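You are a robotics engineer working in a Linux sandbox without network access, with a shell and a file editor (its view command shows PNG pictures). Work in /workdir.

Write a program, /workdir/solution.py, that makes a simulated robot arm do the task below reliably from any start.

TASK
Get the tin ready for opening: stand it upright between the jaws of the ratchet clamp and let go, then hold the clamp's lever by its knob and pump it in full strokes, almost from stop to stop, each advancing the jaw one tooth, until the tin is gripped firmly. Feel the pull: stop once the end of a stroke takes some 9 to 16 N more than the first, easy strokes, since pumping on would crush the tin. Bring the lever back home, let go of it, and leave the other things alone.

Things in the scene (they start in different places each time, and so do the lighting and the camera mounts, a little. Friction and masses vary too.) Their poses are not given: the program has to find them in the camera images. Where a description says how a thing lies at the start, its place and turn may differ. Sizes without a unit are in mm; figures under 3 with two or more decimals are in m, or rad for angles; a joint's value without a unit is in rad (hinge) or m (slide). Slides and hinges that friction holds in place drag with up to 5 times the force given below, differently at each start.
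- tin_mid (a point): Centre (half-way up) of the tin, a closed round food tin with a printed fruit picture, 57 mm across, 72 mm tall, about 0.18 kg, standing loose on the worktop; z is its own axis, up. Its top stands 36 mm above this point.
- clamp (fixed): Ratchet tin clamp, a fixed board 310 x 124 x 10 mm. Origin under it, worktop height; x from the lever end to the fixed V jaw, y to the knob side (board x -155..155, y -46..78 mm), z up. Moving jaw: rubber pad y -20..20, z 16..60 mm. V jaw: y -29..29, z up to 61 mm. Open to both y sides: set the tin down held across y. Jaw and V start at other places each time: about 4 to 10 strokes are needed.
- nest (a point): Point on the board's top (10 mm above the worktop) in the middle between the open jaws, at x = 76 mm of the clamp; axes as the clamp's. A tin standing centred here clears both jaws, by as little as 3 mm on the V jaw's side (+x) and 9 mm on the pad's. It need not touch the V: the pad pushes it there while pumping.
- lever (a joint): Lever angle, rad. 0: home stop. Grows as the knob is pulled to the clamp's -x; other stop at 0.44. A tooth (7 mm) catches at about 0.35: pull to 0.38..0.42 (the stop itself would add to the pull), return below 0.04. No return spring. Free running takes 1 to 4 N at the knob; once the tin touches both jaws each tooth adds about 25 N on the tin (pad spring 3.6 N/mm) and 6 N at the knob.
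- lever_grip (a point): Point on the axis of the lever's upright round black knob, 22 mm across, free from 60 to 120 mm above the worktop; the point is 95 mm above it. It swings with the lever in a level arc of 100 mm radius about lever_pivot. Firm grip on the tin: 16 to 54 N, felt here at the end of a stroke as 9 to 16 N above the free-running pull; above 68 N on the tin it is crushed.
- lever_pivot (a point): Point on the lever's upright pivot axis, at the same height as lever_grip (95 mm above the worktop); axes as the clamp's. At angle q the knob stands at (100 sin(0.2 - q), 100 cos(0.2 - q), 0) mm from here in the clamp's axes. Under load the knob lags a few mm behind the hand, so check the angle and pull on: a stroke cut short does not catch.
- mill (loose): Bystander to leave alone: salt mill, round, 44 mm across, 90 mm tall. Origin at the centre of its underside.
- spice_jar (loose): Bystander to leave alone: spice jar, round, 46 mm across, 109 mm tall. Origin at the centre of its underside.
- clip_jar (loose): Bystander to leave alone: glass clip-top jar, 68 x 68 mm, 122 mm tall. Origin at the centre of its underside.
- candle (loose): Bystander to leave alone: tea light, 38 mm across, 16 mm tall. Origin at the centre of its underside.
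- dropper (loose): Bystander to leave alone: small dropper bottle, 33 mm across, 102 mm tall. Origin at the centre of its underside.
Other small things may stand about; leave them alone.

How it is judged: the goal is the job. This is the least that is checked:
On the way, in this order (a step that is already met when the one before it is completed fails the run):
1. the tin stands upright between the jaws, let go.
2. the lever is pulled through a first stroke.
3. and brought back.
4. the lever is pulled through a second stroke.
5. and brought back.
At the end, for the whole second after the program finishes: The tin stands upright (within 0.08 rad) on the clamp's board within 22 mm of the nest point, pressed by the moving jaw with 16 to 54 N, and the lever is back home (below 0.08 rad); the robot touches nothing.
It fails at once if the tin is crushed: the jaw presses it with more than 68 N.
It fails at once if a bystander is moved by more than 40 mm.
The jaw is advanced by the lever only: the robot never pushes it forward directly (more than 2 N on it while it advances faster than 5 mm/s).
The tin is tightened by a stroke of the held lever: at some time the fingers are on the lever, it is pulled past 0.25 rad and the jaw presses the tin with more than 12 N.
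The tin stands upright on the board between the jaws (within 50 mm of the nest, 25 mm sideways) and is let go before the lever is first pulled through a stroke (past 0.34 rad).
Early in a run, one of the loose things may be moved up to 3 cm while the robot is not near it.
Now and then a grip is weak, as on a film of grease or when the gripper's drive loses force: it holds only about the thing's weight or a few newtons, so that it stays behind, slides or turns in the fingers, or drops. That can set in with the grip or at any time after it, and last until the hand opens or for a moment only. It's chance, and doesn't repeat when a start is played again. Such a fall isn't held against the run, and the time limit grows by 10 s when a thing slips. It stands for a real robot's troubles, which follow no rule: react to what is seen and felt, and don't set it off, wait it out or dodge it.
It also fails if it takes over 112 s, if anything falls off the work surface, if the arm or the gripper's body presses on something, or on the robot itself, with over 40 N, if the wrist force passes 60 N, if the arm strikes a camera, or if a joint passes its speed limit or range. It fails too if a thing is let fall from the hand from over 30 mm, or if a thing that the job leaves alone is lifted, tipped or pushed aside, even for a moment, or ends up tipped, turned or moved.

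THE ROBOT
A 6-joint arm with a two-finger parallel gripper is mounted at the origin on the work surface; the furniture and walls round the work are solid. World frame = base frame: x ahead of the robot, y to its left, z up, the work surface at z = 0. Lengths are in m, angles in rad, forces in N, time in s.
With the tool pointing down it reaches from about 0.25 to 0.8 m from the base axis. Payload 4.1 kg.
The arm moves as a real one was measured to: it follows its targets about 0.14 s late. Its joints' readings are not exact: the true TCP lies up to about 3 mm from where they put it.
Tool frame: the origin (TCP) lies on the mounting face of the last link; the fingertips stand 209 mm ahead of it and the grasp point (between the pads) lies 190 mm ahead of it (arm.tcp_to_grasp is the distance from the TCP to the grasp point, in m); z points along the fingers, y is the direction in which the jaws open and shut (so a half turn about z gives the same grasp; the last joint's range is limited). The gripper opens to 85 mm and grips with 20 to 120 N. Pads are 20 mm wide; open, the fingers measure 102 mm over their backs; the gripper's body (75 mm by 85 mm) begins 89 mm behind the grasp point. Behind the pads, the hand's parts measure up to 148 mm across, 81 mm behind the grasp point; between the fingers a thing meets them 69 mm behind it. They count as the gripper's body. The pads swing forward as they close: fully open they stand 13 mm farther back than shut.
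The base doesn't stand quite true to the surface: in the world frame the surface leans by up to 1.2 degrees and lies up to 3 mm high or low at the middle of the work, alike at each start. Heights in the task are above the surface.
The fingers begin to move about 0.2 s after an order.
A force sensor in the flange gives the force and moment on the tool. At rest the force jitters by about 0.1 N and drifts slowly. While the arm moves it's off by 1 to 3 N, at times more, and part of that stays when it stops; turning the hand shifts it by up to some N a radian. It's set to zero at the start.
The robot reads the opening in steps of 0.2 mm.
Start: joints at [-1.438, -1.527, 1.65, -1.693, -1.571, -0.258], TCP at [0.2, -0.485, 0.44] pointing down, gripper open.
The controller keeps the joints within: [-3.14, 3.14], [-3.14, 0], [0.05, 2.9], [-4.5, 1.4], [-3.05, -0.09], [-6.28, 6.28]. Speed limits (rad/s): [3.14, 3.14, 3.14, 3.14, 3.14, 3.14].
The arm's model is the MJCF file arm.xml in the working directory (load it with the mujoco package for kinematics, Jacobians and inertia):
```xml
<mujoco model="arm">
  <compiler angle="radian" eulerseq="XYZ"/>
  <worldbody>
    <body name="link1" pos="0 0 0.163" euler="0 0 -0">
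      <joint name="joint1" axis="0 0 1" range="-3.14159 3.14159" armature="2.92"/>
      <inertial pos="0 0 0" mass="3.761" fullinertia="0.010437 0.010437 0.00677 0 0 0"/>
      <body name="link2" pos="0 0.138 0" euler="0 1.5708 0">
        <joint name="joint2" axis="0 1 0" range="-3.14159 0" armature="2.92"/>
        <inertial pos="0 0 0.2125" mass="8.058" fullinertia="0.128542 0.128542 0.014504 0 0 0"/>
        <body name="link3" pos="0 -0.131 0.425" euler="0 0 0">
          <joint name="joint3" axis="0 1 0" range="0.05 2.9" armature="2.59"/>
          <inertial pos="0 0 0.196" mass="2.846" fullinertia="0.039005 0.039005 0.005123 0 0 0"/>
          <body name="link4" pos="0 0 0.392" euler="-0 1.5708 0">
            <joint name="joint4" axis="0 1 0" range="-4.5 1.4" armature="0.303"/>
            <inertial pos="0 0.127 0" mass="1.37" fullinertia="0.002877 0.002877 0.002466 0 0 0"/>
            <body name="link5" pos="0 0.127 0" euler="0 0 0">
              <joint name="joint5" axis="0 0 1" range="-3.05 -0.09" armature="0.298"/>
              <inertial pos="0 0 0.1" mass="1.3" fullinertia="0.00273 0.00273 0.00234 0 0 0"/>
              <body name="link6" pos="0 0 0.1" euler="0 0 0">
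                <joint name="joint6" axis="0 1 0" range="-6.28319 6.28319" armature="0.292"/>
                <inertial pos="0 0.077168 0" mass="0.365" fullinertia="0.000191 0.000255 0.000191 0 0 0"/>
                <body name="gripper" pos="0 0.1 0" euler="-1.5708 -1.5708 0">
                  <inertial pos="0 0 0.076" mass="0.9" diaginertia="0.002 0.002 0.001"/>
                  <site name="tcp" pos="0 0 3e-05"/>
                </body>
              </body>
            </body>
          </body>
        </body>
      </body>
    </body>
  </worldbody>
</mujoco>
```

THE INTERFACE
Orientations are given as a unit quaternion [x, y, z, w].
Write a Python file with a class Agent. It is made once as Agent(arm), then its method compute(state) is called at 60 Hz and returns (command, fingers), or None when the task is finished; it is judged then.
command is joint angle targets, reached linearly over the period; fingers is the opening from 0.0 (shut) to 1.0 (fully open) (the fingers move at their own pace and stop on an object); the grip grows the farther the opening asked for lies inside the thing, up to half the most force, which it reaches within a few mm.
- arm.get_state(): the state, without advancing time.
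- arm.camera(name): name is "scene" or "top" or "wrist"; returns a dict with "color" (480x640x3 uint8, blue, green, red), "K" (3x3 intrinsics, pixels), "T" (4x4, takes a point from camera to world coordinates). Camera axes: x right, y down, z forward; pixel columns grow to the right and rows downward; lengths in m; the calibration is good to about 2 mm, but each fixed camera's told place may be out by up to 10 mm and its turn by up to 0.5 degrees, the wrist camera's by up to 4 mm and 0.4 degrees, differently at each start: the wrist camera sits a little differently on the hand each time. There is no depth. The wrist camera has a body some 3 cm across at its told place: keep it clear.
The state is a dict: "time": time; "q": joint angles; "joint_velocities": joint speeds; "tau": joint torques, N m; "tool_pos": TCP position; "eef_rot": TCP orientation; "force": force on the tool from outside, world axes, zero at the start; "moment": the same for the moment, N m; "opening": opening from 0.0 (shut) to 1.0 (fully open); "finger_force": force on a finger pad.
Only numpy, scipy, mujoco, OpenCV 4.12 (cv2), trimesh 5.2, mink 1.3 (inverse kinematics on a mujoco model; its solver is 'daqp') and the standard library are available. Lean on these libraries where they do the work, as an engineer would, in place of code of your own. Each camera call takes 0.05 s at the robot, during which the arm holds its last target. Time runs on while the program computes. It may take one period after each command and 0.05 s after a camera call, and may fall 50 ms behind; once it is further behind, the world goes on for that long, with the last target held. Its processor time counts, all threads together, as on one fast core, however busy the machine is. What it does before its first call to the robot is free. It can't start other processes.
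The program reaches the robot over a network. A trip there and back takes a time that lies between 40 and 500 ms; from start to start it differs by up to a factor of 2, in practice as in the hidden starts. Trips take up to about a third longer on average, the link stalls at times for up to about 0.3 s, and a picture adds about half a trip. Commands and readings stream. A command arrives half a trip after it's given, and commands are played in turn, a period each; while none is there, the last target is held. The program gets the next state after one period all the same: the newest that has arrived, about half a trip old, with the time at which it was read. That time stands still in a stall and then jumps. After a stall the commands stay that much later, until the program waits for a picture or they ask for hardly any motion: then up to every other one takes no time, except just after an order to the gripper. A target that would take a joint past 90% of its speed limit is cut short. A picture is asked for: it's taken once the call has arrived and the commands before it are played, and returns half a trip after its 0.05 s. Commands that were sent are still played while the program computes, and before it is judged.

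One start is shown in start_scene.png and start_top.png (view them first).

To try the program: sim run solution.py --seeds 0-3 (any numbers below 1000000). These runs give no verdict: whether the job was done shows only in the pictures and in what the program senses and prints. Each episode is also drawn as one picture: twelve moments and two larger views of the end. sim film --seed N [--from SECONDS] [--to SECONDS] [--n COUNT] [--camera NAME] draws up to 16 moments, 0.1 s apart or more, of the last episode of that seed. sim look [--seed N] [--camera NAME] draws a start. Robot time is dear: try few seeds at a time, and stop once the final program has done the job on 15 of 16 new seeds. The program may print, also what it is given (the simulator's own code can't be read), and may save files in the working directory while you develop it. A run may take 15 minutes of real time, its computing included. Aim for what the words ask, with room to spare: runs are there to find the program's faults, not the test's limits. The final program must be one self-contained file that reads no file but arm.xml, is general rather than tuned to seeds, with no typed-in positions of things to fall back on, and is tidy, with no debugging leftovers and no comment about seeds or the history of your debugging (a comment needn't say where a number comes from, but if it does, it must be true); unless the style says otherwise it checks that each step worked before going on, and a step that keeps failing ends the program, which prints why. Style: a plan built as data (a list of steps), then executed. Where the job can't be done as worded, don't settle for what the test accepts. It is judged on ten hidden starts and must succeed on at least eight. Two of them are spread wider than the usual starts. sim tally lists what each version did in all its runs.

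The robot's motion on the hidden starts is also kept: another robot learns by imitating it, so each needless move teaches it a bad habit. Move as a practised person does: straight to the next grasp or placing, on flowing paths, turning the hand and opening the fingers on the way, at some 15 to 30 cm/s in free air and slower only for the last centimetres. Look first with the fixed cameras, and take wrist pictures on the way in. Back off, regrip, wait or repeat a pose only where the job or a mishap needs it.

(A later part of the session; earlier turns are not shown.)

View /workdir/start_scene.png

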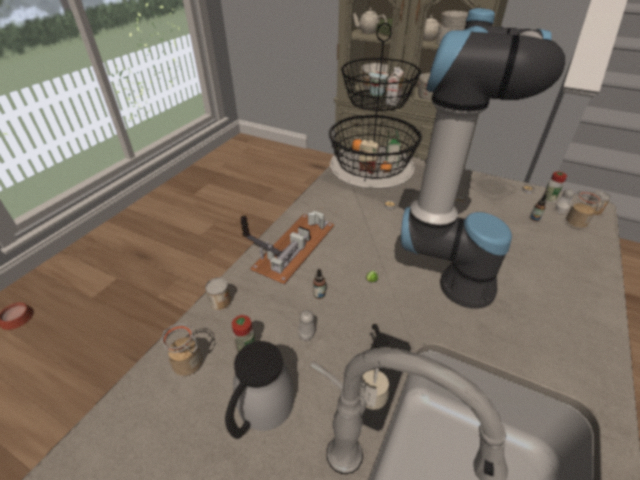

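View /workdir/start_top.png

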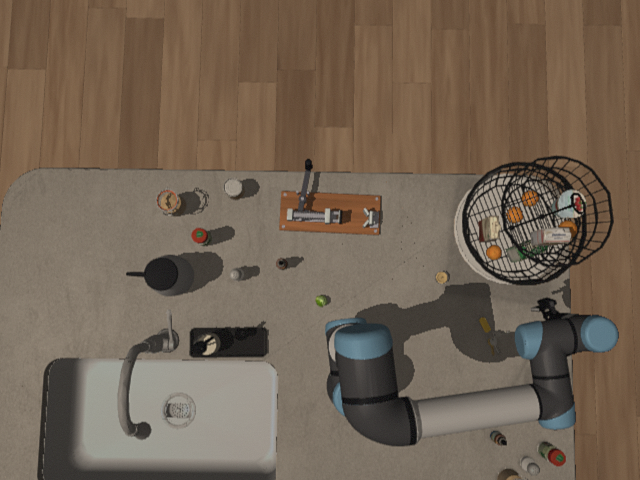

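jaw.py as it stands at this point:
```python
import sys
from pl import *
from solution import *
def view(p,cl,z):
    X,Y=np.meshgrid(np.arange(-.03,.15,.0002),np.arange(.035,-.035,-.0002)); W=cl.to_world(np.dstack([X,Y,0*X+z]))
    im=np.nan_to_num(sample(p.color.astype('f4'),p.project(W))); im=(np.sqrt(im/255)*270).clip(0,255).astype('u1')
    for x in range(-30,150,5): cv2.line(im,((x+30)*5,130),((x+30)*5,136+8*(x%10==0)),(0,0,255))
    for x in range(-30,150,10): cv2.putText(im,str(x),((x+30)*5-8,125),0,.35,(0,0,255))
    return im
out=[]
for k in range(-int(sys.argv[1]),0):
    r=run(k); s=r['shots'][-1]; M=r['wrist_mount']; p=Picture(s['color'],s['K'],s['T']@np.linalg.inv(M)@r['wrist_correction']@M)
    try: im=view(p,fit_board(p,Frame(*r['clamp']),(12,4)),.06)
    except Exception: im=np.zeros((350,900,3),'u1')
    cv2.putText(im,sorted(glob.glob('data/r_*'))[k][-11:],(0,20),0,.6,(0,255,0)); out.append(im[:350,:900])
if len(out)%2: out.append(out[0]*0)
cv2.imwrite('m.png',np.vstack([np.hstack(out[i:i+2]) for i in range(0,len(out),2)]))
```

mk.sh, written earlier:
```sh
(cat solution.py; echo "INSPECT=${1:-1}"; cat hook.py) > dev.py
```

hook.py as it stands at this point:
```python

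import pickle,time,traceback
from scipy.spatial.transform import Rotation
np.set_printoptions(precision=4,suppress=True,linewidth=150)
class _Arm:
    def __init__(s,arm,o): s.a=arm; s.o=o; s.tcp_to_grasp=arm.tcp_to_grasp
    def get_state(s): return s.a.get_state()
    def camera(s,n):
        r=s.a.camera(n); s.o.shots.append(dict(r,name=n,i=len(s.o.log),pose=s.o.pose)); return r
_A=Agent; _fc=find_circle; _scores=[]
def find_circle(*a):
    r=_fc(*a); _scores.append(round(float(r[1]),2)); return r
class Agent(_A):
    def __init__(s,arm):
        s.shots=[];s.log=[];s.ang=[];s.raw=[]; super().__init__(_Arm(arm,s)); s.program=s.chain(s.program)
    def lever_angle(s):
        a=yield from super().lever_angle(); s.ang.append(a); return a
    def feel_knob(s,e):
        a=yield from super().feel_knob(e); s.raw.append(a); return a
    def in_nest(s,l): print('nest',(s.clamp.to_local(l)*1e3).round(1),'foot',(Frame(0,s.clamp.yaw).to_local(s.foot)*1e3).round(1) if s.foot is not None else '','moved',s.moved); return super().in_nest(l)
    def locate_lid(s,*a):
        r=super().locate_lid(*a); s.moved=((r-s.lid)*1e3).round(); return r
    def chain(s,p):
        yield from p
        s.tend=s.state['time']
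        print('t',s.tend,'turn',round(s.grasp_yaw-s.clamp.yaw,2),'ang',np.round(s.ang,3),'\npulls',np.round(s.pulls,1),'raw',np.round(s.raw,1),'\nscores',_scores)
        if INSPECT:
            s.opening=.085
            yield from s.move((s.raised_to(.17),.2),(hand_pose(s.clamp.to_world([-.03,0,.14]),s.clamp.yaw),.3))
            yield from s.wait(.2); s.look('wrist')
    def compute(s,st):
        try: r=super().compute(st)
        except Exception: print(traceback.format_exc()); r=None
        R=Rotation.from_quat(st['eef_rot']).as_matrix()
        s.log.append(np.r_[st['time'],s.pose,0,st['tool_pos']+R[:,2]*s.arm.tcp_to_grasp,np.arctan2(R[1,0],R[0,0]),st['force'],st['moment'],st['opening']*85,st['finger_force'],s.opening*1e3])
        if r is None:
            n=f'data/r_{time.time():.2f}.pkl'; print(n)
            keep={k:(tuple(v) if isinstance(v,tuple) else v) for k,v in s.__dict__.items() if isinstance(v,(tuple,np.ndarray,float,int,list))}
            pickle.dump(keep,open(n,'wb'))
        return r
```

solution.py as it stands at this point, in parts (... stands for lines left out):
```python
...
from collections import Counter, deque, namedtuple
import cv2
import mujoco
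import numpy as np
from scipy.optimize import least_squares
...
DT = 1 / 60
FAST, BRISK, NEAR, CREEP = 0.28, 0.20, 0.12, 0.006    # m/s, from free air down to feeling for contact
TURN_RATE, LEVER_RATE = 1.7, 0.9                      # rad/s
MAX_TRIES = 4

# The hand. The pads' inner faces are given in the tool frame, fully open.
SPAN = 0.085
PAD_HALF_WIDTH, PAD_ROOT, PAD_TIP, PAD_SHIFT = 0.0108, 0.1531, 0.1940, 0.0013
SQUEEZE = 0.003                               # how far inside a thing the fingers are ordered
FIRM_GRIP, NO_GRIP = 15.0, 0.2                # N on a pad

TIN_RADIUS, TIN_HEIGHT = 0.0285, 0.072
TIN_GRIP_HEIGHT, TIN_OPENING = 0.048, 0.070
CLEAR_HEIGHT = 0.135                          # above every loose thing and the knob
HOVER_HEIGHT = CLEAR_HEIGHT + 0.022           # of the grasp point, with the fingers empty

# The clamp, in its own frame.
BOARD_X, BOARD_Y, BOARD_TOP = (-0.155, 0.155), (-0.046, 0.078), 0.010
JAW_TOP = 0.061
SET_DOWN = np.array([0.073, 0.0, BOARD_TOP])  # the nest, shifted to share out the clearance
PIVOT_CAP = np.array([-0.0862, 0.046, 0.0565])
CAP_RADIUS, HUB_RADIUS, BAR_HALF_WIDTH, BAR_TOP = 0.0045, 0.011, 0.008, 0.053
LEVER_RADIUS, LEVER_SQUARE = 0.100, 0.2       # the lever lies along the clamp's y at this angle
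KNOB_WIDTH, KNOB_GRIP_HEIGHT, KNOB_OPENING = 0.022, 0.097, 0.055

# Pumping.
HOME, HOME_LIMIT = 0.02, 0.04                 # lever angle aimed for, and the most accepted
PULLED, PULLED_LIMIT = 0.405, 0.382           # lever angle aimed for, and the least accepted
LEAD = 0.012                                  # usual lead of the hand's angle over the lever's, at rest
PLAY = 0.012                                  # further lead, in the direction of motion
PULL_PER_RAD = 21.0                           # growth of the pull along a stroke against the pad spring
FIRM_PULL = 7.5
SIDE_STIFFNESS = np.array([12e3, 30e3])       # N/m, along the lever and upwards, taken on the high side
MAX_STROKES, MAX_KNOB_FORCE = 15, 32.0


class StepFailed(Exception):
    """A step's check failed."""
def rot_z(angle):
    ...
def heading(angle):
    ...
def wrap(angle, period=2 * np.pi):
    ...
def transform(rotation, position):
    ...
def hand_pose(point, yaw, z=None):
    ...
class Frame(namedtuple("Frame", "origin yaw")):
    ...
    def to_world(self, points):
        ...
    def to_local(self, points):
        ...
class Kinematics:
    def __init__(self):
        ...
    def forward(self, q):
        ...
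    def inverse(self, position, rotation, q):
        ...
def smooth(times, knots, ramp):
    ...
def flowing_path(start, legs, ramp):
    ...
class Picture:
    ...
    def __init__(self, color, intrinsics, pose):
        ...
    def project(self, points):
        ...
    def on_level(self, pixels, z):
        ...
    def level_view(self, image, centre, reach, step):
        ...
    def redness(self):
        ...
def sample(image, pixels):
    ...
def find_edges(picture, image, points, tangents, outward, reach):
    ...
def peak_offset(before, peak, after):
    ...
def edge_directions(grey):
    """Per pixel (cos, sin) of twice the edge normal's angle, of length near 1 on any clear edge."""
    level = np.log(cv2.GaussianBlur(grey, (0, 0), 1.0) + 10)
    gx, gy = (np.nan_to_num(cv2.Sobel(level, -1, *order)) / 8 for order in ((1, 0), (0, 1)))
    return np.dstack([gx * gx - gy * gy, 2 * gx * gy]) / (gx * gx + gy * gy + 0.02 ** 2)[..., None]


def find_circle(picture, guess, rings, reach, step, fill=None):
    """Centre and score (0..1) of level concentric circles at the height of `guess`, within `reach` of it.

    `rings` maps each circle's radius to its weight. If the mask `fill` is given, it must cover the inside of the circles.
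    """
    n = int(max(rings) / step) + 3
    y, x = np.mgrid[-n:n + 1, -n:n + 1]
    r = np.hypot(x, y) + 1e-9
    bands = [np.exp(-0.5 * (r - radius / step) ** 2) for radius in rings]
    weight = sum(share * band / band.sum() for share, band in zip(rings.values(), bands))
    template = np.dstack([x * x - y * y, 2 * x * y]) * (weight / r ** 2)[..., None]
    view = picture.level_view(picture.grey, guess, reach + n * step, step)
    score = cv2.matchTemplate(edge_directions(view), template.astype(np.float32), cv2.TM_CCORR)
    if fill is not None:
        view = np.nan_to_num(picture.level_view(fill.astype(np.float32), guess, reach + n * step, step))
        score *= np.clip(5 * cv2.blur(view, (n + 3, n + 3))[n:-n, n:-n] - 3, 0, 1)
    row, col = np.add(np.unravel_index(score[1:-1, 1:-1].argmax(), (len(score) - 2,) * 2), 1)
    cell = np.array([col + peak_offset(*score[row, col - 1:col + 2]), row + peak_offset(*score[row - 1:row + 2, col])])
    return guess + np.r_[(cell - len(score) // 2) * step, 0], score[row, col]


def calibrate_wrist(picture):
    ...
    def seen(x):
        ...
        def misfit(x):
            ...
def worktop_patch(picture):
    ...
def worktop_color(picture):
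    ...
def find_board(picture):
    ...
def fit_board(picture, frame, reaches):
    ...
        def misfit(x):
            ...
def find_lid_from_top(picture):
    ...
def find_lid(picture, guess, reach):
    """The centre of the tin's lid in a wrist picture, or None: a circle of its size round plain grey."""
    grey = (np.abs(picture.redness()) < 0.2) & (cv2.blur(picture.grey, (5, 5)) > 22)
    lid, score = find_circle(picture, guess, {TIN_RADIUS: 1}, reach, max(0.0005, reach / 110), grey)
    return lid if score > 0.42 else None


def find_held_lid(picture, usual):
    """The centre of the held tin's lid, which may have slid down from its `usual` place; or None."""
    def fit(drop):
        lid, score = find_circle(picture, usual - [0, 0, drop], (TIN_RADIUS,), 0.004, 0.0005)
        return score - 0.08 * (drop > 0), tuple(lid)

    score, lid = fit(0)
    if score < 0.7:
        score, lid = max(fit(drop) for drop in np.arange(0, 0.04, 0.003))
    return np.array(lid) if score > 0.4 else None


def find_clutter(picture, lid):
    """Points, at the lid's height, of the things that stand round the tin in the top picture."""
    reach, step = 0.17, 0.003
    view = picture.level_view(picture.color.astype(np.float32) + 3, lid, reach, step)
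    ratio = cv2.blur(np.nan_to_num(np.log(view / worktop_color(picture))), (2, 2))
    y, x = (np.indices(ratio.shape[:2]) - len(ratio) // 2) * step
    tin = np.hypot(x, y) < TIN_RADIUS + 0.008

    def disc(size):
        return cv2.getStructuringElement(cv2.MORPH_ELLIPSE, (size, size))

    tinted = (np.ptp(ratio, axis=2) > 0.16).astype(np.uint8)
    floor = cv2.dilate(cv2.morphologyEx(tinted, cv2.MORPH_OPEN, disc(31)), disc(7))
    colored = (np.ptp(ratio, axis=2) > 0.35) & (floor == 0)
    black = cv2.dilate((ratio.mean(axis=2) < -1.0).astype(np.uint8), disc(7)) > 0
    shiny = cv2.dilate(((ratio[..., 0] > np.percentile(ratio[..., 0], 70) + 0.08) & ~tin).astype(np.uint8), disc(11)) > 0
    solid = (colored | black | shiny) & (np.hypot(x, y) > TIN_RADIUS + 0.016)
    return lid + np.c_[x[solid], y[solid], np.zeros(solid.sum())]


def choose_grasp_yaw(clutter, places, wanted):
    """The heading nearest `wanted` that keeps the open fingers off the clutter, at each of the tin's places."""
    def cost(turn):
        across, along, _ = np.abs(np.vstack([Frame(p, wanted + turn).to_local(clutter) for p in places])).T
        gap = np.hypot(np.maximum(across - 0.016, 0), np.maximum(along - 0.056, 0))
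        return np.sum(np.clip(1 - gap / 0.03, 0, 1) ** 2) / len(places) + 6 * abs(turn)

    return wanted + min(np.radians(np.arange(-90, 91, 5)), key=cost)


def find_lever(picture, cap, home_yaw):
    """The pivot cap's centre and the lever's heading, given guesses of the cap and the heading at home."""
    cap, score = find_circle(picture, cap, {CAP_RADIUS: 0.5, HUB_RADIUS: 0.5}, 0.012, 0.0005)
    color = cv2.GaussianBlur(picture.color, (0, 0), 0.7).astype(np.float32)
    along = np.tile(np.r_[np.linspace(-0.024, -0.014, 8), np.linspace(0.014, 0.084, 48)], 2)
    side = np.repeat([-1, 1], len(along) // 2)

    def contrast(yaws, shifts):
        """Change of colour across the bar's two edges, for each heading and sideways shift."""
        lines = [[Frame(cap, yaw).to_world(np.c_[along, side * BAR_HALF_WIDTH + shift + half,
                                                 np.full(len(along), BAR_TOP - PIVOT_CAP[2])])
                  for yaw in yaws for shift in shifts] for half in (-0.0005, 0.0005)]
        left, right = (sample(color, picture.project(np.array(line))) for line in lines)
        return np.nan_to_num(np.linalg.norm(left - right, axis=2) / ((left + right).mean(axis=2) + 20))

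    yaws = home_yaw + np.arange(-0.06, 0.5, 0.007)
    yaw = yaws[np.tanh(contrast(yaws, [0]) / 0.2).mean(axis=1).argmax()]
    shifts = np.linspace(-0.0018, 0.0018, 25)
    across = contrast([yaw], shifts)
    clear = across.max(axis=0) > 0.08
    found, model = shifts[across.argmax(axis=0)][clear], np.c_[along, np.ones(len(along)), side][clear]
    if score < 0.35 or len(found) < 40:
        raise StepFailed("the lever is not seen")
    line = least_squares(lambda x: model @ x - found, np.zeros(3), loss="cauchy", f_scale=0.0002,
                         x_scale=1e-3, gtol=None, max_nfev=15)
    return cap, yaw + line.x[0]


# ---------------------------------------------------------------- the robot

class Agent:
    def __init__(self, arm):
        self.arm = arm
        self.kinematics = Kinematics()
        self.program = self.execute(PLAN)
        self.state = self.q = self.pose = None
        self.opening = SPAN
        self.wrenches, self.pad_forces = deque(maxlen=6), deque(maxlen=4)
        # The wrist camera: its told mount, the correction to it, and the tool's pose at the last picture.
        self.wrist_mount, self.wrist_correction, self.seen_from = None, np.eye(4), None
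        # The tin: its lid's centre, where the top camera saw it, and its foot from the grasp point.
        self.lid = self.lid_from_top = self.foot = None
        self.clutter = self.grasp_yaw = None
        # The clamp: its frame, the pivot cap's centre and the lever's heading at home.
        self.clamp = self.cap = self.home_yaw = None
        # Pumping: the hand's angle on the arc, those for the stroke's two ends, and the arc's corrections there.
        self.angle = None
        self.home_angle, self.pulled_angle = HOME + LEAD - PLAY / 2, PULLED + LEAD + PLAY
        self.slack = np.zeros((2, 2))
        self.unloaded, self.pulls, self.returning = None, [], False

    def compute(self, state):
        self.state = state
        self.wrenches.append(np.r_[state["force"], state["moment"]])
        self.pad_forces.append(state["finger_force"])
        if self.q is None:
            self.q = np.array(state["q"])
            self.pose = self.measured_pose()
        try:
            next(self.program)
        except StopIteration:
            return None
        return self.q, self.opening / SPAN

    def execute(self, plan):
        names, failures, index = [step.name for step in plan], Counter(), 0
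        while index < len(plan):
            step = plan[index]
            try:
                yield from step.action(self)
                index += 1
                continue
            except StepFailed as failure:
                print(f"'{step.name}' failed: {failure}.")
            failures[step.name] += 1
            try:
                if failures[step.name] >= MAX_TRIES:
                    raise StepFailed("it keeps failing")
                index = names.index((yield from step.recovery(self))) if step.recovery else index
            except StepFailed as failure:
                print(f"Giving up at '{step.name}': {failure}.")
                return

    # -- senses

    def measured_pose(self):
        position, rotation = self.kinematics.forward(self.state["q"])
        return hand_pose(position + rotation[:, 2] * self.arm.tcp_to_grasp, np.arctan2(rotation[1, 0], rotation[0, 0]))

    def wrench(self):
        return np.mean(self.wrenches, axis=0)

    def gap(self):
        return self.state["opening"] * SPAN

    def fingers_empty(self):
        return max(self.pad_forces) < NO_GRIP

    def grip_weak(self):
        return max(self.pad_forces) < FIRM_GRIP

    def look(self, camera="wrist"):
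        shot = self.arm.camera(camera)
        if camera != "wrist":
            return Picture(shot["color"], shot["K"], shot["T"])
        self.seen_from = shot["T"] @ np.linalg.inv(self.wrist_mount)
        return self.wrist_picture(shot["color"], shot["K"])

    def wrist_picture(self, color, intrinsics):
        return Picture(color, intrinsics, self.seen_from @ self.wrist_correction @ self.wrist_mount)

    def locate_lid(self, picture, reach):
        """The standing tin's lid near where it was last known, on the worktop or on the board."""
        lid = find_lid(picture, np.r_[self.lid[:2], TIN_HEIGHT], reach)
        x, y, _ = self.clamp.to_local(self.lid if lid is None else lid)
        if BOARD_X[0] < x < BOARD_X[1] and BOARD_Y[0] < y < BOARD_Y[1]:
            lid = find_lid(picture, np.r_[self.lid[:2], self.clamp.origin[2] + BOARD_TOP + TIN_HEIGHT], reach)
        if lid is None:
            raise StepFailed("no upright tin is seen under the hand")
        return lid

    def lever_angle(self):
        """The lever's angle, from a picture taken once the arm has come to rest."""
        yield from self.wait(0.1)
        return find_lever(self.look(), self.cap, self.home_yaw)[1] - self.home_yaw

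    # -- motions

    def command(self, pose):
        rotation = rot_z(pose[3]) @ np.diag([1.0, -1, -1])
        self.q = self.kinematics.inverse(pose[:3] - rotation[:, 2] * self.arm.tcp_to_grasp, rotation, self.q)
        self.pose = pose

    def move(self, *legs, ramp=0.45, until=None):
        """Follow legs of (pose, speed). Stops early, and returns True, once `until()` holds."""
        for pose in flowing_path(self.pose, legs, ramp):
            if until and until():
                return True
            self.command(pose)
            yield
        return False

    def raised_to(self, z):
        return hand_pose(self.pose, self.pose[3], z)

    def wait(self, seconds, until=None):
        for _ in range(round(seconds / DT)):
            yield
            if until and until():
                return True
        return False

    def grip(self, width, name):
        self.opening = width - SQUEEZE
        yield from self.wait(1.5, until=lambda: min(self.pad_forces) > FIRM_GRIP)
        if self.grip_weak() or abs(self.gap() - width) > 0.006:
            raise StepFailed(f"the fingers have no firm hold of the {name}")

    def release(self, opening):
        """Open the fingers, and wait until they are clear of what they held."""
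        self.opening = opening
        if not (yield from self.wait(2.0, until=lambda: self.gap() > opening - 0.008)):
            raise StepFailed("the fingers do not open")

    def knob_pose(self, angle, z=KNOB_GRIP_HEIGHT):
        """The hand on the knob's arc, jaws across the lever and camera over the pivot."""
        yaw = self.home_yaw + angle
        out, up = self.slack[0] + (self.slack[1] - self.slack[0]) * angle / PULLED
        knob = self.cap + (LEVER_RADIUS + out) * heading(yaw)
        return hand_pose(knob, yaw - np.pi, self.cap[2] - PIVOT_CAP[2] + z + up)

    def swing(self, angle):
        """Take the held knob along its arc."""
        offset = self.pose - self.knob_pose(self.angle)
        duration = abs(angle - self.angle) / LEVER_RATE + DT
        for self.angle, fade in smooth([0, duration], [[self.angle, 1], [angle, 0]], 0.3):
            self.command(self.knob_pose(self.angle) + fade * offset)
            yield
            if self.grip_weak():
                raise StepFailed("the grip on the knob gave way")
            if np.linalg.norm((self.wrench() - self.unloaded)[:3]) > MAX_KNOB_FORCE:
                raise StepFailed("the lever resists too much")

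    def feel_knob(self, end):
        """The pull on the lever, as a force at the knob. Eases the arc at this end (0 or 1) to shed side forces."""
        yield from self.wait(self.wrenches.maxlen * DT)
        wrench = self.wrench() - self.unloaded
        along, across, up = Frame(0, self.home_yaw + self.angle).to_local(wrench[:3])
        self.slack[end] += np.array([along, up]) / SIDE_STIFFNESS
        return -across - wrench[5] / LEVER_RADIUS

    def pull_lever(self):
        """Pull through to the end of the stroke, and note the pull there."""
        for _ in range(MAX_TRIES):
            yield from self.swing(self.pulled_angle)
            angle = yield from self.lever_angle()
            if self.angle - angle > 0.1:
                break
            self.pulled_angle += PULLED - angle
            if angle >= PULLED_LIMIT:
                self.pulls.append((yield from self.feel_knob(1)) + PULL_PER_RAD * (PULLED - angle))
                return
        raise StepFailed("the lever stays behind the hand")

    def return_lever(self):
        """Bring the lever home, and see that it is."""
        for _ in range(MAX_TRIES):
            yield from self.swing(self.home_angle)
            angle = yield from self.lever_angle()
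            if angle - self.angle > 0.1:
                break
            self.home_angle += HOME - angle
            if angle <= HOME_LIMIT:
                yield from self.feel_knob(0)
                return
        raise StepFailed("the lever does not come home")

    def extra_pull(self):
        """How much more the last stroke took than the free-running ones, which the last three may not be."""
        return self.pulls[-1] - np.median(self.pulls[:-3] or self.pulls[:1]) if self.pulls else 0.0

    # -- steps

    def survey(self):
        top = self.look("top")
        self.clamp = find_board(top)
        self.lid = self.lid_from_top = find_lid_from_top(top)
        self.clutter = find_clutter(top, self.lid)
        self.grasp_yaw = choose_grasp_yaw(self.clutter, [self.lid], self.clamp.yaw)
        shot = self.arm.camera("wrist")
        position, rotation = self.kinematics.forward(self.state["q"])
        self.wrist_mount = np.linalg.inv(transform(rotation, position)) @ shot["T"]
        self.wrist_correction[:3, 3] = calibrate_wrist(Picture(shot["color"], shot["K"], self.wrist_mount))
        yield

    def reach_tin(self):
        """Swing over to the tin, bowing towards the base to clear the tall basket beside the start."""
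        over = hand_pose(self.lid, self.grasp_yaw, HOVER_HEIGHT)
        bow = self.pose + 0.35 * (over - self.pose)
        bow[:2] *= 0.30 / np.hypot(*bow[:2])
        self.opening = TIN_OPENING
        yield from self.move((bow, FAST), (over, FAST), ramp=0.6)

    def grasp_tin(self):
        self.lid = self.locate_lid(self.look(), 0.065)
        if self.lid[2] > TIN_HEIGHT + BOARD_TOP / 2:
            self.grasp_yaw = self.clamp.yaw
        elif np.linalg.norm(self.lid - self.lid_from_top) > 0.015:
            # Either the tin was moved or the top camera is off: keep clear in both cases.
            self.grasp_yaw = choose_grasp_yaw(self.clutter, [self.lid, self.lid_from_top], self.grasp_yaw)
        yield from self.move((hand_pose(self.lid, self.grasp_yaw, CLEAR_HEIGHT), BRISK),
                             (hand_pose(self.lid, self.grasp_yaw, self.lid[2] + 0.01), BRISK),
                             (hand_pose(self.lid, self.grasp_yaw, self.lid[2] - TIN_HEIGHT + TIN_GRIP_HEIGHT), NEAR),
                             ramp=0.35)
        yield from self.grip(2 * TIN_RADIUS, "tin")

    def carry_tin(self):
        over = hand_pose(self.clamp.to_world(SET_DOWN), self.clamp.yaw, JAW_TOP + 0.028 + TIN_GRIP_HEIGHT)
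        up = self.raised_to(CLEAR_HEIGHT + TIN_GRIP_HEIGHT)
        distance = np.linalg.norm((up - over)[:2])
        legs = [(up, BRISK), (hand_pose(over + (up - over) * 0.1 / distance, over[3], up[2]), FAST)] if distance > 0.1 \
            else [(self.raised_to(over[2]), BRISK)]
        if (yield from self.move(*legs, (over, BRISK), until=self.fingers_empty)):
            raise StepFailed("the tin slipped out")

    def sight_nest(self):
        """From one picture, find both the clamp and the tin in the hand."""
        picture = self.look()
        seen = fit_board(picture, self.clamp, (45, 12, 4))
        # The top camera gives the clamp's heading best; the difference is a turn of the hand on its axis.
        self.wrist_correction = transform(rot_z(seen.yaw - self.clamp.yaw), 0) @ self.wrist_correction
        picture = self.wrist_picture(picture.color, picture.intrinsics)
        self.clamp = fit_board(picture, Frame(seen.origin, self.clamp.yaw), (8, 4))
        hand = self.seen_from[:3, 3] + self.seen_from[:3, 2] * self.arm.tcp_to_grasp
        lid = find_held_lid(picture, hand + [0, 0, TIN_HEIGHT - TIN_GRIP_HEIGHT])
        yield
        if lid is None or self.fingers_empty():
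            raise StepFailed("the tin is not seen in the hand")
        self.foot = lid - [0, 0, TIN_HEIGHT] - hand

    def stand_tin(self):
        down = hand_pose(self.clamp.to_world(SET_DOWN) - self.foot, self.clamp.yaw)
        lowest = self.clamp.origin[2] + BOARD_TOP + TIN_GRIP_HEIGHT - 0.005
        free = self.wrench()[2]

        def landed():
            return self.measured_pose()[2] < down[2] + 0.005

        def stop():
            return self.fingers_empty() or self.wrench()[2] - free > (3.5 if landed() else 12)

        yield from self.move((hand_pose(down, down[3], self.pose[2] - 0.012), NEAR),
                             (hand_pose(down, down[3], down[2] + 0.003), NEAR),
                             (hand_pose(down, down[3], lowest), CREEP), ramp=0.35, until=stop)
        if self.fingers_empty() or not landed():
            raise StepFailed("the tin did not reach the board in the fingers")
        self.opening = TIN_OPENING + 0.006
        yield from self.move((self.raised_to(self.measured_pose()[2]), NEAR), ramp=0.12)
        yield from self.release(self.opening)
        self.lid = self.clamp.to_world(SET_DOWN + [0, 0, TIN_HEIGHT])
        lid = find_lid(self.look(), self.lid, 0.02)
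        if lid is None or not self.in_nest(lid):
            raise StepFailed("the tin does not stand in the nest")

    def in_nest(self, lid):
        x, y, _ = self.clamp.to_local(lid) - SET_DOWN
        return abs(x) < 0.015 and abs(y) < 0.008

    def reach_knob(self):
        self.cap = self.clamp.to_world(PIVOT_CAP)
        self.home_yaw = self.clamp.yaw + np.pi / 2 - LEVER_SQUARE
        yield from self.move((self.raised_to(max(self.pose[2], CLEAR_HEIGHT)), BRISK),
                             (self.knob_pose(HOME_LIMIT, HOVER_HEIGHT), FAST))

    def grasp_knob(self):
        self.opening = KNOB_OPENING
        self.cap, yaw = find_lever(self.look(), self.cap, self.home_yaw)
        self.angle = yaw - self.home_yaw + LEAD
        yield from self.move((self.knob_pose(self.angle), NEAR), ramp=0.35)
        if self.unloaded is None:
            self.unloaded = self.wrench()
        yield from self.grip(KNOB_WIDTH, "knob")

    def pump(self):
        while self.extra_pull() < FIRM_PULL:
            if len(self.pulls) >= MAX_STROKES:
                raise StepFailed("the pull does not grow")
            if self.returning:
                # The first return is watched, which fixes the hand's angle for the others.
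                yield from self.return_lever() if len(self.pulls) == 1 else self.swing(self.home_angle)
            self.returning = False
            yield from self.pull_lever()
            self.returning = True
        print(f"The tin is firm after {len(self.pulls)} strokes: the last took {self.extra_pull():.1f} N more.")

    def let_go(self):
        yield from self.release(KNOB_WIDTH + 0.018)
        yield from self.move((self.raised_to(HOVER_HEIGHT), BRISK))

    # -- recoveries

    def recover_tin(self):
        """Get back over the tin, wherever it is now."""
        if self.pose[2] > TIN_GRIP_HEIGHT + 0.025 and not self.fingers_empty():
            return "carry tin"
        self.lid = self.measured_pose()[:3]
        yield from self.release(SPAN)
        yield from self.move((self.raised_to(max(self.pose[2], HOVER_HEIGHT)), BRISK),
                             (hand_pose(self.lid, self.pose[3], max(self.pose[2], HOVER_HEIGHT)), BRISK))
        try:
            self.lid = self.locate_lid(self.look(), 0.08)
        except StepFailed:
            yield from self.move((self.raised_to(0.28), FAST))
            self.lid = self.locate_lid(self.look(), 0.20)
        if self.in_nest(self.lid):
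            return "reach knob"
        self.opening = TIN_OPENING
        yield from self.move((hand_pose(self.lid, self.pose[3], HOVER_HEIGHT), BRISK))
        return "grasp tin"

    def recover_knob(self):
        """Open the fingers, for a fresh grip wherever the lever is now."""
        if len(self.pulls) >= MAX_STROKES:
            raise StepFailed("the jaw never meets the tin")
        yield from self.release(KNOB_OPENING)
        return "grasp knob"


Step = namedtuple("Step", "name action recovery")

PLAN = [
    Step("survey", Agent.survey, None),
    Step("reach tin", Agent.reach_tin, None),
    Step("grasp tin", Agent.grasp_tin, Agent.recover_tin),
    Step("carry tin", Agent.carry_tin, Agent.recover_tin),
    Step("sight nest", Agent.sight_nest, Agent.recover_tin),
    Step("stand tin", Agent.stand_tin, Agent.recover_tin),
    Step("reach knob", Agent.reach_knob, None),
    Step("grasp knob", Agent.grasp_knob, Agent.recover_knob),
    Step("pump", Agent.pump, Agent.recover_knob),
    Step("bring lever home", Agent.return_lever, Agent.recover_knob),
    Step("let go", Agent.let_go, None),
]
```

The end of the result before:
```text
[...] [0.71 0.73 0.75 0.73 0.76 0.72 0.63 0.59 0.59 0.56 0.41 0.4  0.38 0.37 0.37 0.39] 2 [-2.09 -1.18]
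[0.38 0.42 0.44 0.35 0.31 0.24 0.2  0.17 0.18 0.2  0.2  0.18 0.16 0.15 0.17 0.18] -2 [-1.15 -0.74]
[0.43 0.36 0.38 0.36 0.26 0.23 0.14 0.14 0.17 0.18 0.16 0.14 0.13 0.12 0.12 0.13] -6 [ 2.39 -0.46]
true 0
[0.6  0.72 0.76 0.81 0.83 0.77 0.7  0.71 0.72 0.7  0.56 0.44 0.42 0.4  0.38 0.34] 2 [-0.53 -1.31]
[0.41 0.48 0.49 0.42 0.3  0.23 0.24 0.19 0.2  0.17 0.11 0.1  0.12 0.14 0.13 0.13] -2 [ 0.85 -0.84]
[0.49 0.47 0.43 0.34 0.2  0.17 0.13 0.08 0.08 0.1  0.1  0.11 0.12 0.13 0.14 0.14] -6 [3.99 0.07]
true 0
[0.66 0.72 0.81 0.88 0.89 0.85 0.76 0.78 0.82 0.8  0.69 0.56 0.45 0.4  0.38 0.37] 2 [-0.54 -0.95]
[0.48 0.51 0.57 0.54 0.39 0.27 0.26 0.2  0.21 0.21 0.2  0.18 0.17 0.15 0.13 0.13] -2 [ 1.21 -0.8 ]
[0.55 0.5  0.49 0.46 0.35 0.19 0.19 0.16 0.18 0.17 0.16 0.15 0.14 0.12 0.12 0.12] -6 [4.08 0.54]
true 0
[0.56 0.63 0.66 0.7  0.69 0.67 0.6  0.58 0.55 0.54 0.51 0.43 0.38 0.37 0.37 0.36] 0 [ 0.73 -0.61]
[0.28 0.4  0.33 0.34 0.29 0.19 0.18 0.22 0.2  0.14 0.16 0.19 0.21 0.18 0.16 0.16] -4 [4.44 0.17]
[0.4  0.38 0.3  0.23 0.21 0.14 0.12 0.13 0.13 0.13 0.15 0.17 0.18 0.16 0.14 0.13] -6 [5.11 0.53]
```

```bash
cd /workdir; python3 - <<'E'
s=open('solution.py').read()
def rep(a,b):
    global s
    assert a in s,a
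    s=s.replace(a,b)
def between(a,b,new):
    global s
    i=s.index(a); j=s.index(b,i) if b else len(s); s=s[:i]+new+s[j:]
rep('''def find_circle(picture, guess, rings, reach, step, fill=None):''','''def find_circle(picture, guess, radii, reach, step, fill=None):''')
rep("    `rings` maps each circle's radius to its weight. If the mask `fill`","    If the mask `fill`")
rep("n = int(max(rings) / step) + 3","n = int(max(radii) / step) + 3")
between("    bands = [np.exp","    view = picture.level_view(picture.grey",'''    weight = sum(np.exp(-0.5 * (r - radius / step) ** 2) for radius in radii)
    template = np.dstack([x * x - y * y, 2 * x * y]) * (weight / weight.sum() / r ** 2)[..., None]
''')
rep("{CAP_RADIUS: 0.5, HUB_RADIUS: 0.5}","(CAP_RADIUS, HUB_RADIUS)")
rep("{TIN_RADIUS: 1}","(TIN_RADIUS,)")
between("    def fit(drop):","def find_clutter",'''    fits = [find_circle(picture, usual - [0, 0, slide], (TIN_RADIUS,), 0.004, 0.0005)
            for slide in np.arange(0, 0.04, 0.0025)]
    lid, score = max(fits, key=lambda fit: fit[1] - 15 * np.linalg.norm((fit[0] - usual)[:2]))
    return lid if score > 0.42 else None


''')
rep('''SQUEEZE = 0.003                               # how far inside a thing the fingers are ordered
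FIRM_GRIP, NO_GRIP = 15.0, 0.2                # N on a pad
''','''GOOD_GRIP, NO_GRIP = 7.0, 0.2                 # N on a pad
''')
rep("TIN_GRIP_HEIGHT, TIN_OPENING = 0.048, 0.070\n","TIN_GRIP_HEIGHT, TIN_OPENING = 0.046, 0.070\nTIN_SQUEEZE = 0.001                           # light, so that a hard landing slides the tin in the fingers\n")
rep("KNOB_WIDTH, KNOB_GRIP_HEIGHT, KNOB_OPENING = 0.022, 0.097, 0.055","KNOB_WIDTH, KNOB_GRIP_HEIGHT, KNOB_OPENING, KNOB_SQUEEZE = 0.022, 0.097, 0.055, 0.004")
s=s.replace("FIRM_GRIP","GOOD_GRIP")
rep("FIRM_PULL = 7.5","FIRM_PULL = 8.3                               # N over the free-running pull, read at rest")
rep("def grip(self, width, name):\n        self.opening = width - SQUEEZE","def grip(self, width, squeeze, name):\n        self.opening = width - squeeze")
rep('self.grip(KNOB_WIDTH, "knob")','self.grip(KNOB_WIDTH, KNOB_SQUEEZE, "knob")')
rep("if self.grip_weak():\n                raise StepFailed(\"the grip on","if self.grip_weak() or self.gap() > KNOB_WIDTH + 0.002:\n                raise StepFailed(\"the grip on")
rep("reach, step = 0.17, 0.003","reach, step = 0.24, 0.003")
rep('''    black = cv2.dilate((ratio.mean(axis=2) < -1.0).astype(np.uint8), disc(7)) > 0
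''','''    dark = (ratio.mean(axis=2) < -1.0).astype(np.uint8)
    bulky = cv2.morphologyEx(dark, cv2.MORPH_OPEN, disc(17))
    black = (cv2.dilate(dark, disc(7)) | cv2.dilate(bulky, disc(29))) > 0
''')
between("def choose_grasp_yaw","def find_lever",'''def finger_gaps(clutter, place, yaw):
    """Distance of each point of the clutter from the outline of the open fingers."""
    across, along, _ = np.abs(Frame(place, yaw).to_local(clutter)).T
    return np.hypot(np.maximum(across - 0.016, 0), np.maximum(along - 0.056, 0))


def choose_grasp_yaw(clutter, places, wanted):
    """The heading nearest `wanted` that keeps the open fingers off the clutter, at each of the tin's places."""
    def cost(turn):
        crowding = [np.sum(np.clip(1 - finger_gaps(clutter, p, wanted + turn) / 0.03, 0, 1) ** 2) for p in places]
        return np.mean(crowding) + 6 * abs(turn)

    return wanted + min(np.radians(np.arange(-90, 91, 5)), key=cost)


''')
between("    def reach_tin(self):","    def carry_tin",'''    def reach_tin(self):
        """Swing over to the tin, bowing towards the base to clear the tall basket beside the start."""
        over = hand_pose(self.lid, self.grasp_yaw, HOVER_HEIGHT)
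        bow = self.pose + 0.35 * (over - self.pose)
        bow[:2] *= 0.30 / np.hypot(*bow[:2])
        self.opening = TIN_OPENING
        if np.all(finger_gaps(self.clutter, self.lid, self.grasp_yaw) > 0.03):
            yield from self.move((bow, FAST), (over, FAST), (self.just_over_tin(), BRISK), ramp=0.6)
        else:
            # Too crowded to go down among the other things on the top camera's word alone.
            yield from self.move((bow, FAST), (over, FAST), ramp=0.6)
            self.lid = self.locate_lid(self.look(), 0.065)
            yield from self.come_down_over_tin()

    def grasp_tin(self):
        """Take the deciding picture from just over the lid, since the tin may be moved until then."""
        self.lid = self.locate_lid(self.look(), 0.06)
        down = hand_pose(self.lid, self.pose[3], self.lid[2] - TIN_HEIGHT + TIN_GRIP_HEIGHT)
        yield from self.move((hand_pose(down, down[3], self.pose[2] - 0.004), BRISK), (down, NEAR), ramp=0.3)
        yield from self.close_on_tin()

    def close_on_tin(self):
        yield from self.grip(2 * TIN_RADIUS, TIN_SQUEEZE, "tin")

''')
rep('''        yield from self.close_on_tin()

''','''
''')
rep("    def grasp_tin(self):","    def straddle_tin(self):")
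rep('''    def knob_pose(self''','''    def just_over_tin(self):
        return hand_pose(self.lid, self.grasp_yaw, self.lid[2] + 0.03)

    def come_down_over_tin(self):
        places = [self.lid]
        if np.linalg.norm(self.lid - self.lid_from_top) < 0.06:
            places.append(self.lid_from_top)     # the difference may be the top camera's error, not a move
        on_board = self.lid[2] > TIN_HEIGHT + BOARD_TOP / 2
        self.grasp_yaw = self.clamp.yaw if on_board else choose_grasp_yaw(self.clutter, places, self.pose[3])
        self.opening = TIN_OPENING
        yield from self.move((hand_pose(self.lid, self.grasp_yaw, CLEAR_HEIGHT + 0.008), BRISK),
                             (self.just_over_tin(), BRISK), ramp=0.3)

    def knob_pose(self''')
between("        def landed():","        self.opening = TIN_OPENING + 0.006",'''        def height():
            return self.measured_pose()[2] - down[2]

        def stop():
            return self.fingers_empty() or self.wrench()[2] - free > (3.5 if height() < 0.005 else 12)

        yield from self.move((hand_pose(down, down[3], self.pose[2] - 0.012), NEAR),
                             (hand_pose(down, down[3], down[2] + 0.003), NEAR),
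                             (hand_pose(down, down[3], lowest), CREEP), ramp=0.35, until=stop)
        if self.fingers_empty() or height() > 0.022:
            raise StepFailed("the tin did not reach the board in the fingers")
''')
between("    def recover_tin","    def recover_knob",'''    def recover_grip(self):
        """Open the fingers for a fresh grip, if the tin is between them."""
        if self.fingers_empty():
            return (yield from self.recover_tin())
        yield from self.release(TIN_OPENING)
        return "close on tin"

    def recover_tin(self):
        """Get back over the tin, wherever it is now."""
        if not self.fingers_empty():
            return "carry tin"
        self.lid = self.measured_pose()[:3]
        self.opening = SPAN
        height = max(self.pose[2], HOVER_HEIGHT)
        yield from self.move((self.raised_to(height), BRISK), (hand_pose(self.lid, self.pose[3], height), BRISK))
        try:
            self.lid = self.locate_lid(self.look(), 0.08)
        except StepFailed:
            yield from self.move((self.raised_to(0.28), FAST))
            self.lid = self.locate_lid(self.look(), 0.20)
        if self.in_nest(self.lid):
            return "reach knob"
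        yield from self.come_down_over_tin()
        return "straddle tin"

''')
rep('''    Step("reach tin", Agent.reach_tin, None),
    Step("grasp tin", Agent.grasp_tin, Agent.recover_tin),
''','''    Step("reach tin", Agent.reach_tin, Agent.recover_tin),
    Step("straddle tin", Agent.straddle_tin, Agent.recover_tin),
    Step("close on tin", Agent.close_on_tin, Agent.recover_grip),
''')
open('solution.py','w').write(s)
h=open('hook.py').read()
h=h.replace("pose=s.o.pose)); return r","pose=s.o.pose)); pickle.dump(dict(s.o.shots[-1],M=s.o.wrist_mount,C=s.o.wrist_correction,log=s.o.log[-400:]),open(f'data/s_{_T}_{len(s.o.shots):02d}.pkl','wb')) if len(s.o.shots)<9 else 0; return r")
h=h.replace("_A=Agent;","_T=f'{time.time():.2f}'; print(_T)\n_A=Agent;").replace("n=f'data/r_{time.time():.2f}.pkl'; print(n)","n=f'data/r_{_T}.pkl'")
h=h.replace("'\\nscores',_scores","'\\nscores',*_scores")
open('hook.py','w').write(h)
E
sh mk.sh; sim run dev.py --seeds 5-8;  python3 pl.py -1 0 18; python3 jaw.py 4
```

View /workdir/m.png

View /workdir/m2.png

```text
seed 5: ran (38.64 s)
  peaks (forces smoothed over 0.04 s; joint_speed as a share of its limit): {'wrist_N': 26.14, 'joint_speed': 0.61}
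  printed:
    1799218607.79
    nest [71.9 -0.9 82. ] foot [ -0.2   0.8 -46. ] moved [ 1.  1. -0.]
    The tin is firm after 9 strokes: the last took 11.0 N more.
    t 35.25 turn -0.0 ang [0.399 0.031 0.414 0.404 0.406 0.406 0.405 0.404 0.399 0.394 0.02 ] 
    pulls [ 1.7  1.3  1.4  1.7  1.7  1.2  1.5  6.2 12.6] raw [ 1.6 -1.7  1.5  1.4  1.8  1.7  1.2  1.5  6.1 12.3 -1.6] 
    scores 0.75 0.88 0.88 0.82 0.85 0.86 0.77 0.55 0.44 0.38 0.34 0.35 0.34 0.36 0.33 0.32 0.31 0.87 0.72 0.67 0.72 0.66 0.69 0.68 0.69 0.69 0.68 0.67 0.67 0.73
seed 6: ran (31.38 s)
  peaks (forces smoothed over 0.04 s; joint_speed as a share of its limit): {'wrist_N': 31.23, 'joint_speed': 0.66}
  printed:
    1799218608.16
    nest [73.9 -0.2 82. ] foot [ -1.6   0.7 -48.5] moved [-1. -0.  0.]
    The tin is firm after 5 strokes: the last took 11.9 N more.
    t 28.05 turn 0.0 ang [0.392 0.026 0.413 0.398 0.405 0.397 0.02 ] 
    pulls [ 1.6  0.8  1.7  7.7 13.1] raw [ 1.3 -1.4  0.9  1.5  7.7 12.9 -1.1] 
    scores 0.75 0.82 0.87 0.89 0.86 0.82 0.82 0.6 0.46 0.43 0.41 0.38 0.37 0.35 0.35 0.33 0.31 0.3 0.82 0.63 0.69 0.7 0.74 0.73 0.73 0.74 0.69
seed 7: ran (37.2 s)
  peaks (forces smoothed over 0.04 s; joint_speed as a share of its limit): {'wrist_N': 38.63, 'joint_speed': 0.61}
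  printed:
    1799218606.75
    nest [71.4  0.8 82. ] foot [  0.2   0.7 -46. ] moved [-1.  1.  0.]
    The tin is firm after 7 strokes: the last took 9.2 N more.
    t 33.6833 turn -0.17 ang [0.402 0.029 0.404 0.404 0.404 0.405 0.395 0.405 0.014] 
    pulls [ 1.6  1.4  1.8  2.   1.7  4.7 10.9] raw [ 1.5 -1.   1.4  1.8  2.   1.7  4.5 10.9 -1.3] 
    scores 0.73 0.71 0.84 0.84 0.76 0.71 0.71 0.63 0.5 0.38 0.37 0.35 0.35 0.34 0.33 0.33 0.33 0.33 0.71 0.7 0.64 0.74 0.65 0.66 0.63 0.64 0.63 0.62 0.74
seed 8: ran (31.92 s)
  peaks (forces smoothed over 0.04 s; joint_speed as a share of its limit): {'wrist_N': 37.24, 'joint_speed': 0.64}
  printed:
    1799218606.66
    nest [72.4 -0.4 82. ] foot [ -0.4   1.1 -48.5] moved [-0. -1.  0.]
    The tin is firm after 5 strokes: the last took 11.6 N more.
    t 28.5667 turn -0.0 ang [0.407 0.028 0.402 0.408 0.398 0.396 0.025] 
    pulls [ 1.2  1.5  1.9  7.2 12.9] raw [ 1.3 -2.5  1.4  2.   7.1 12.7 -2.5] 
    scores 0.76 0.79 0.83 0.89 0.87 0.81 0.82 0.73 0.54 0.46 0.43 0.39 0.34 0.32 0.32 0.31 0.3 0.28 0.82 0.75 0.66 0.77 0.67 0.68 0.69 0.67 0.77
seed 5 drawn, picture: /workdir/pics/film_35_5.png
seed 6 drawn, picture: /workdir/pics/film_35_6.png
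seed 7 drawn, picture: /workdir/pics/film_35_7.png
seed 8 drawn, picture: /workdir/pics/film_35_8.png
4 run
```

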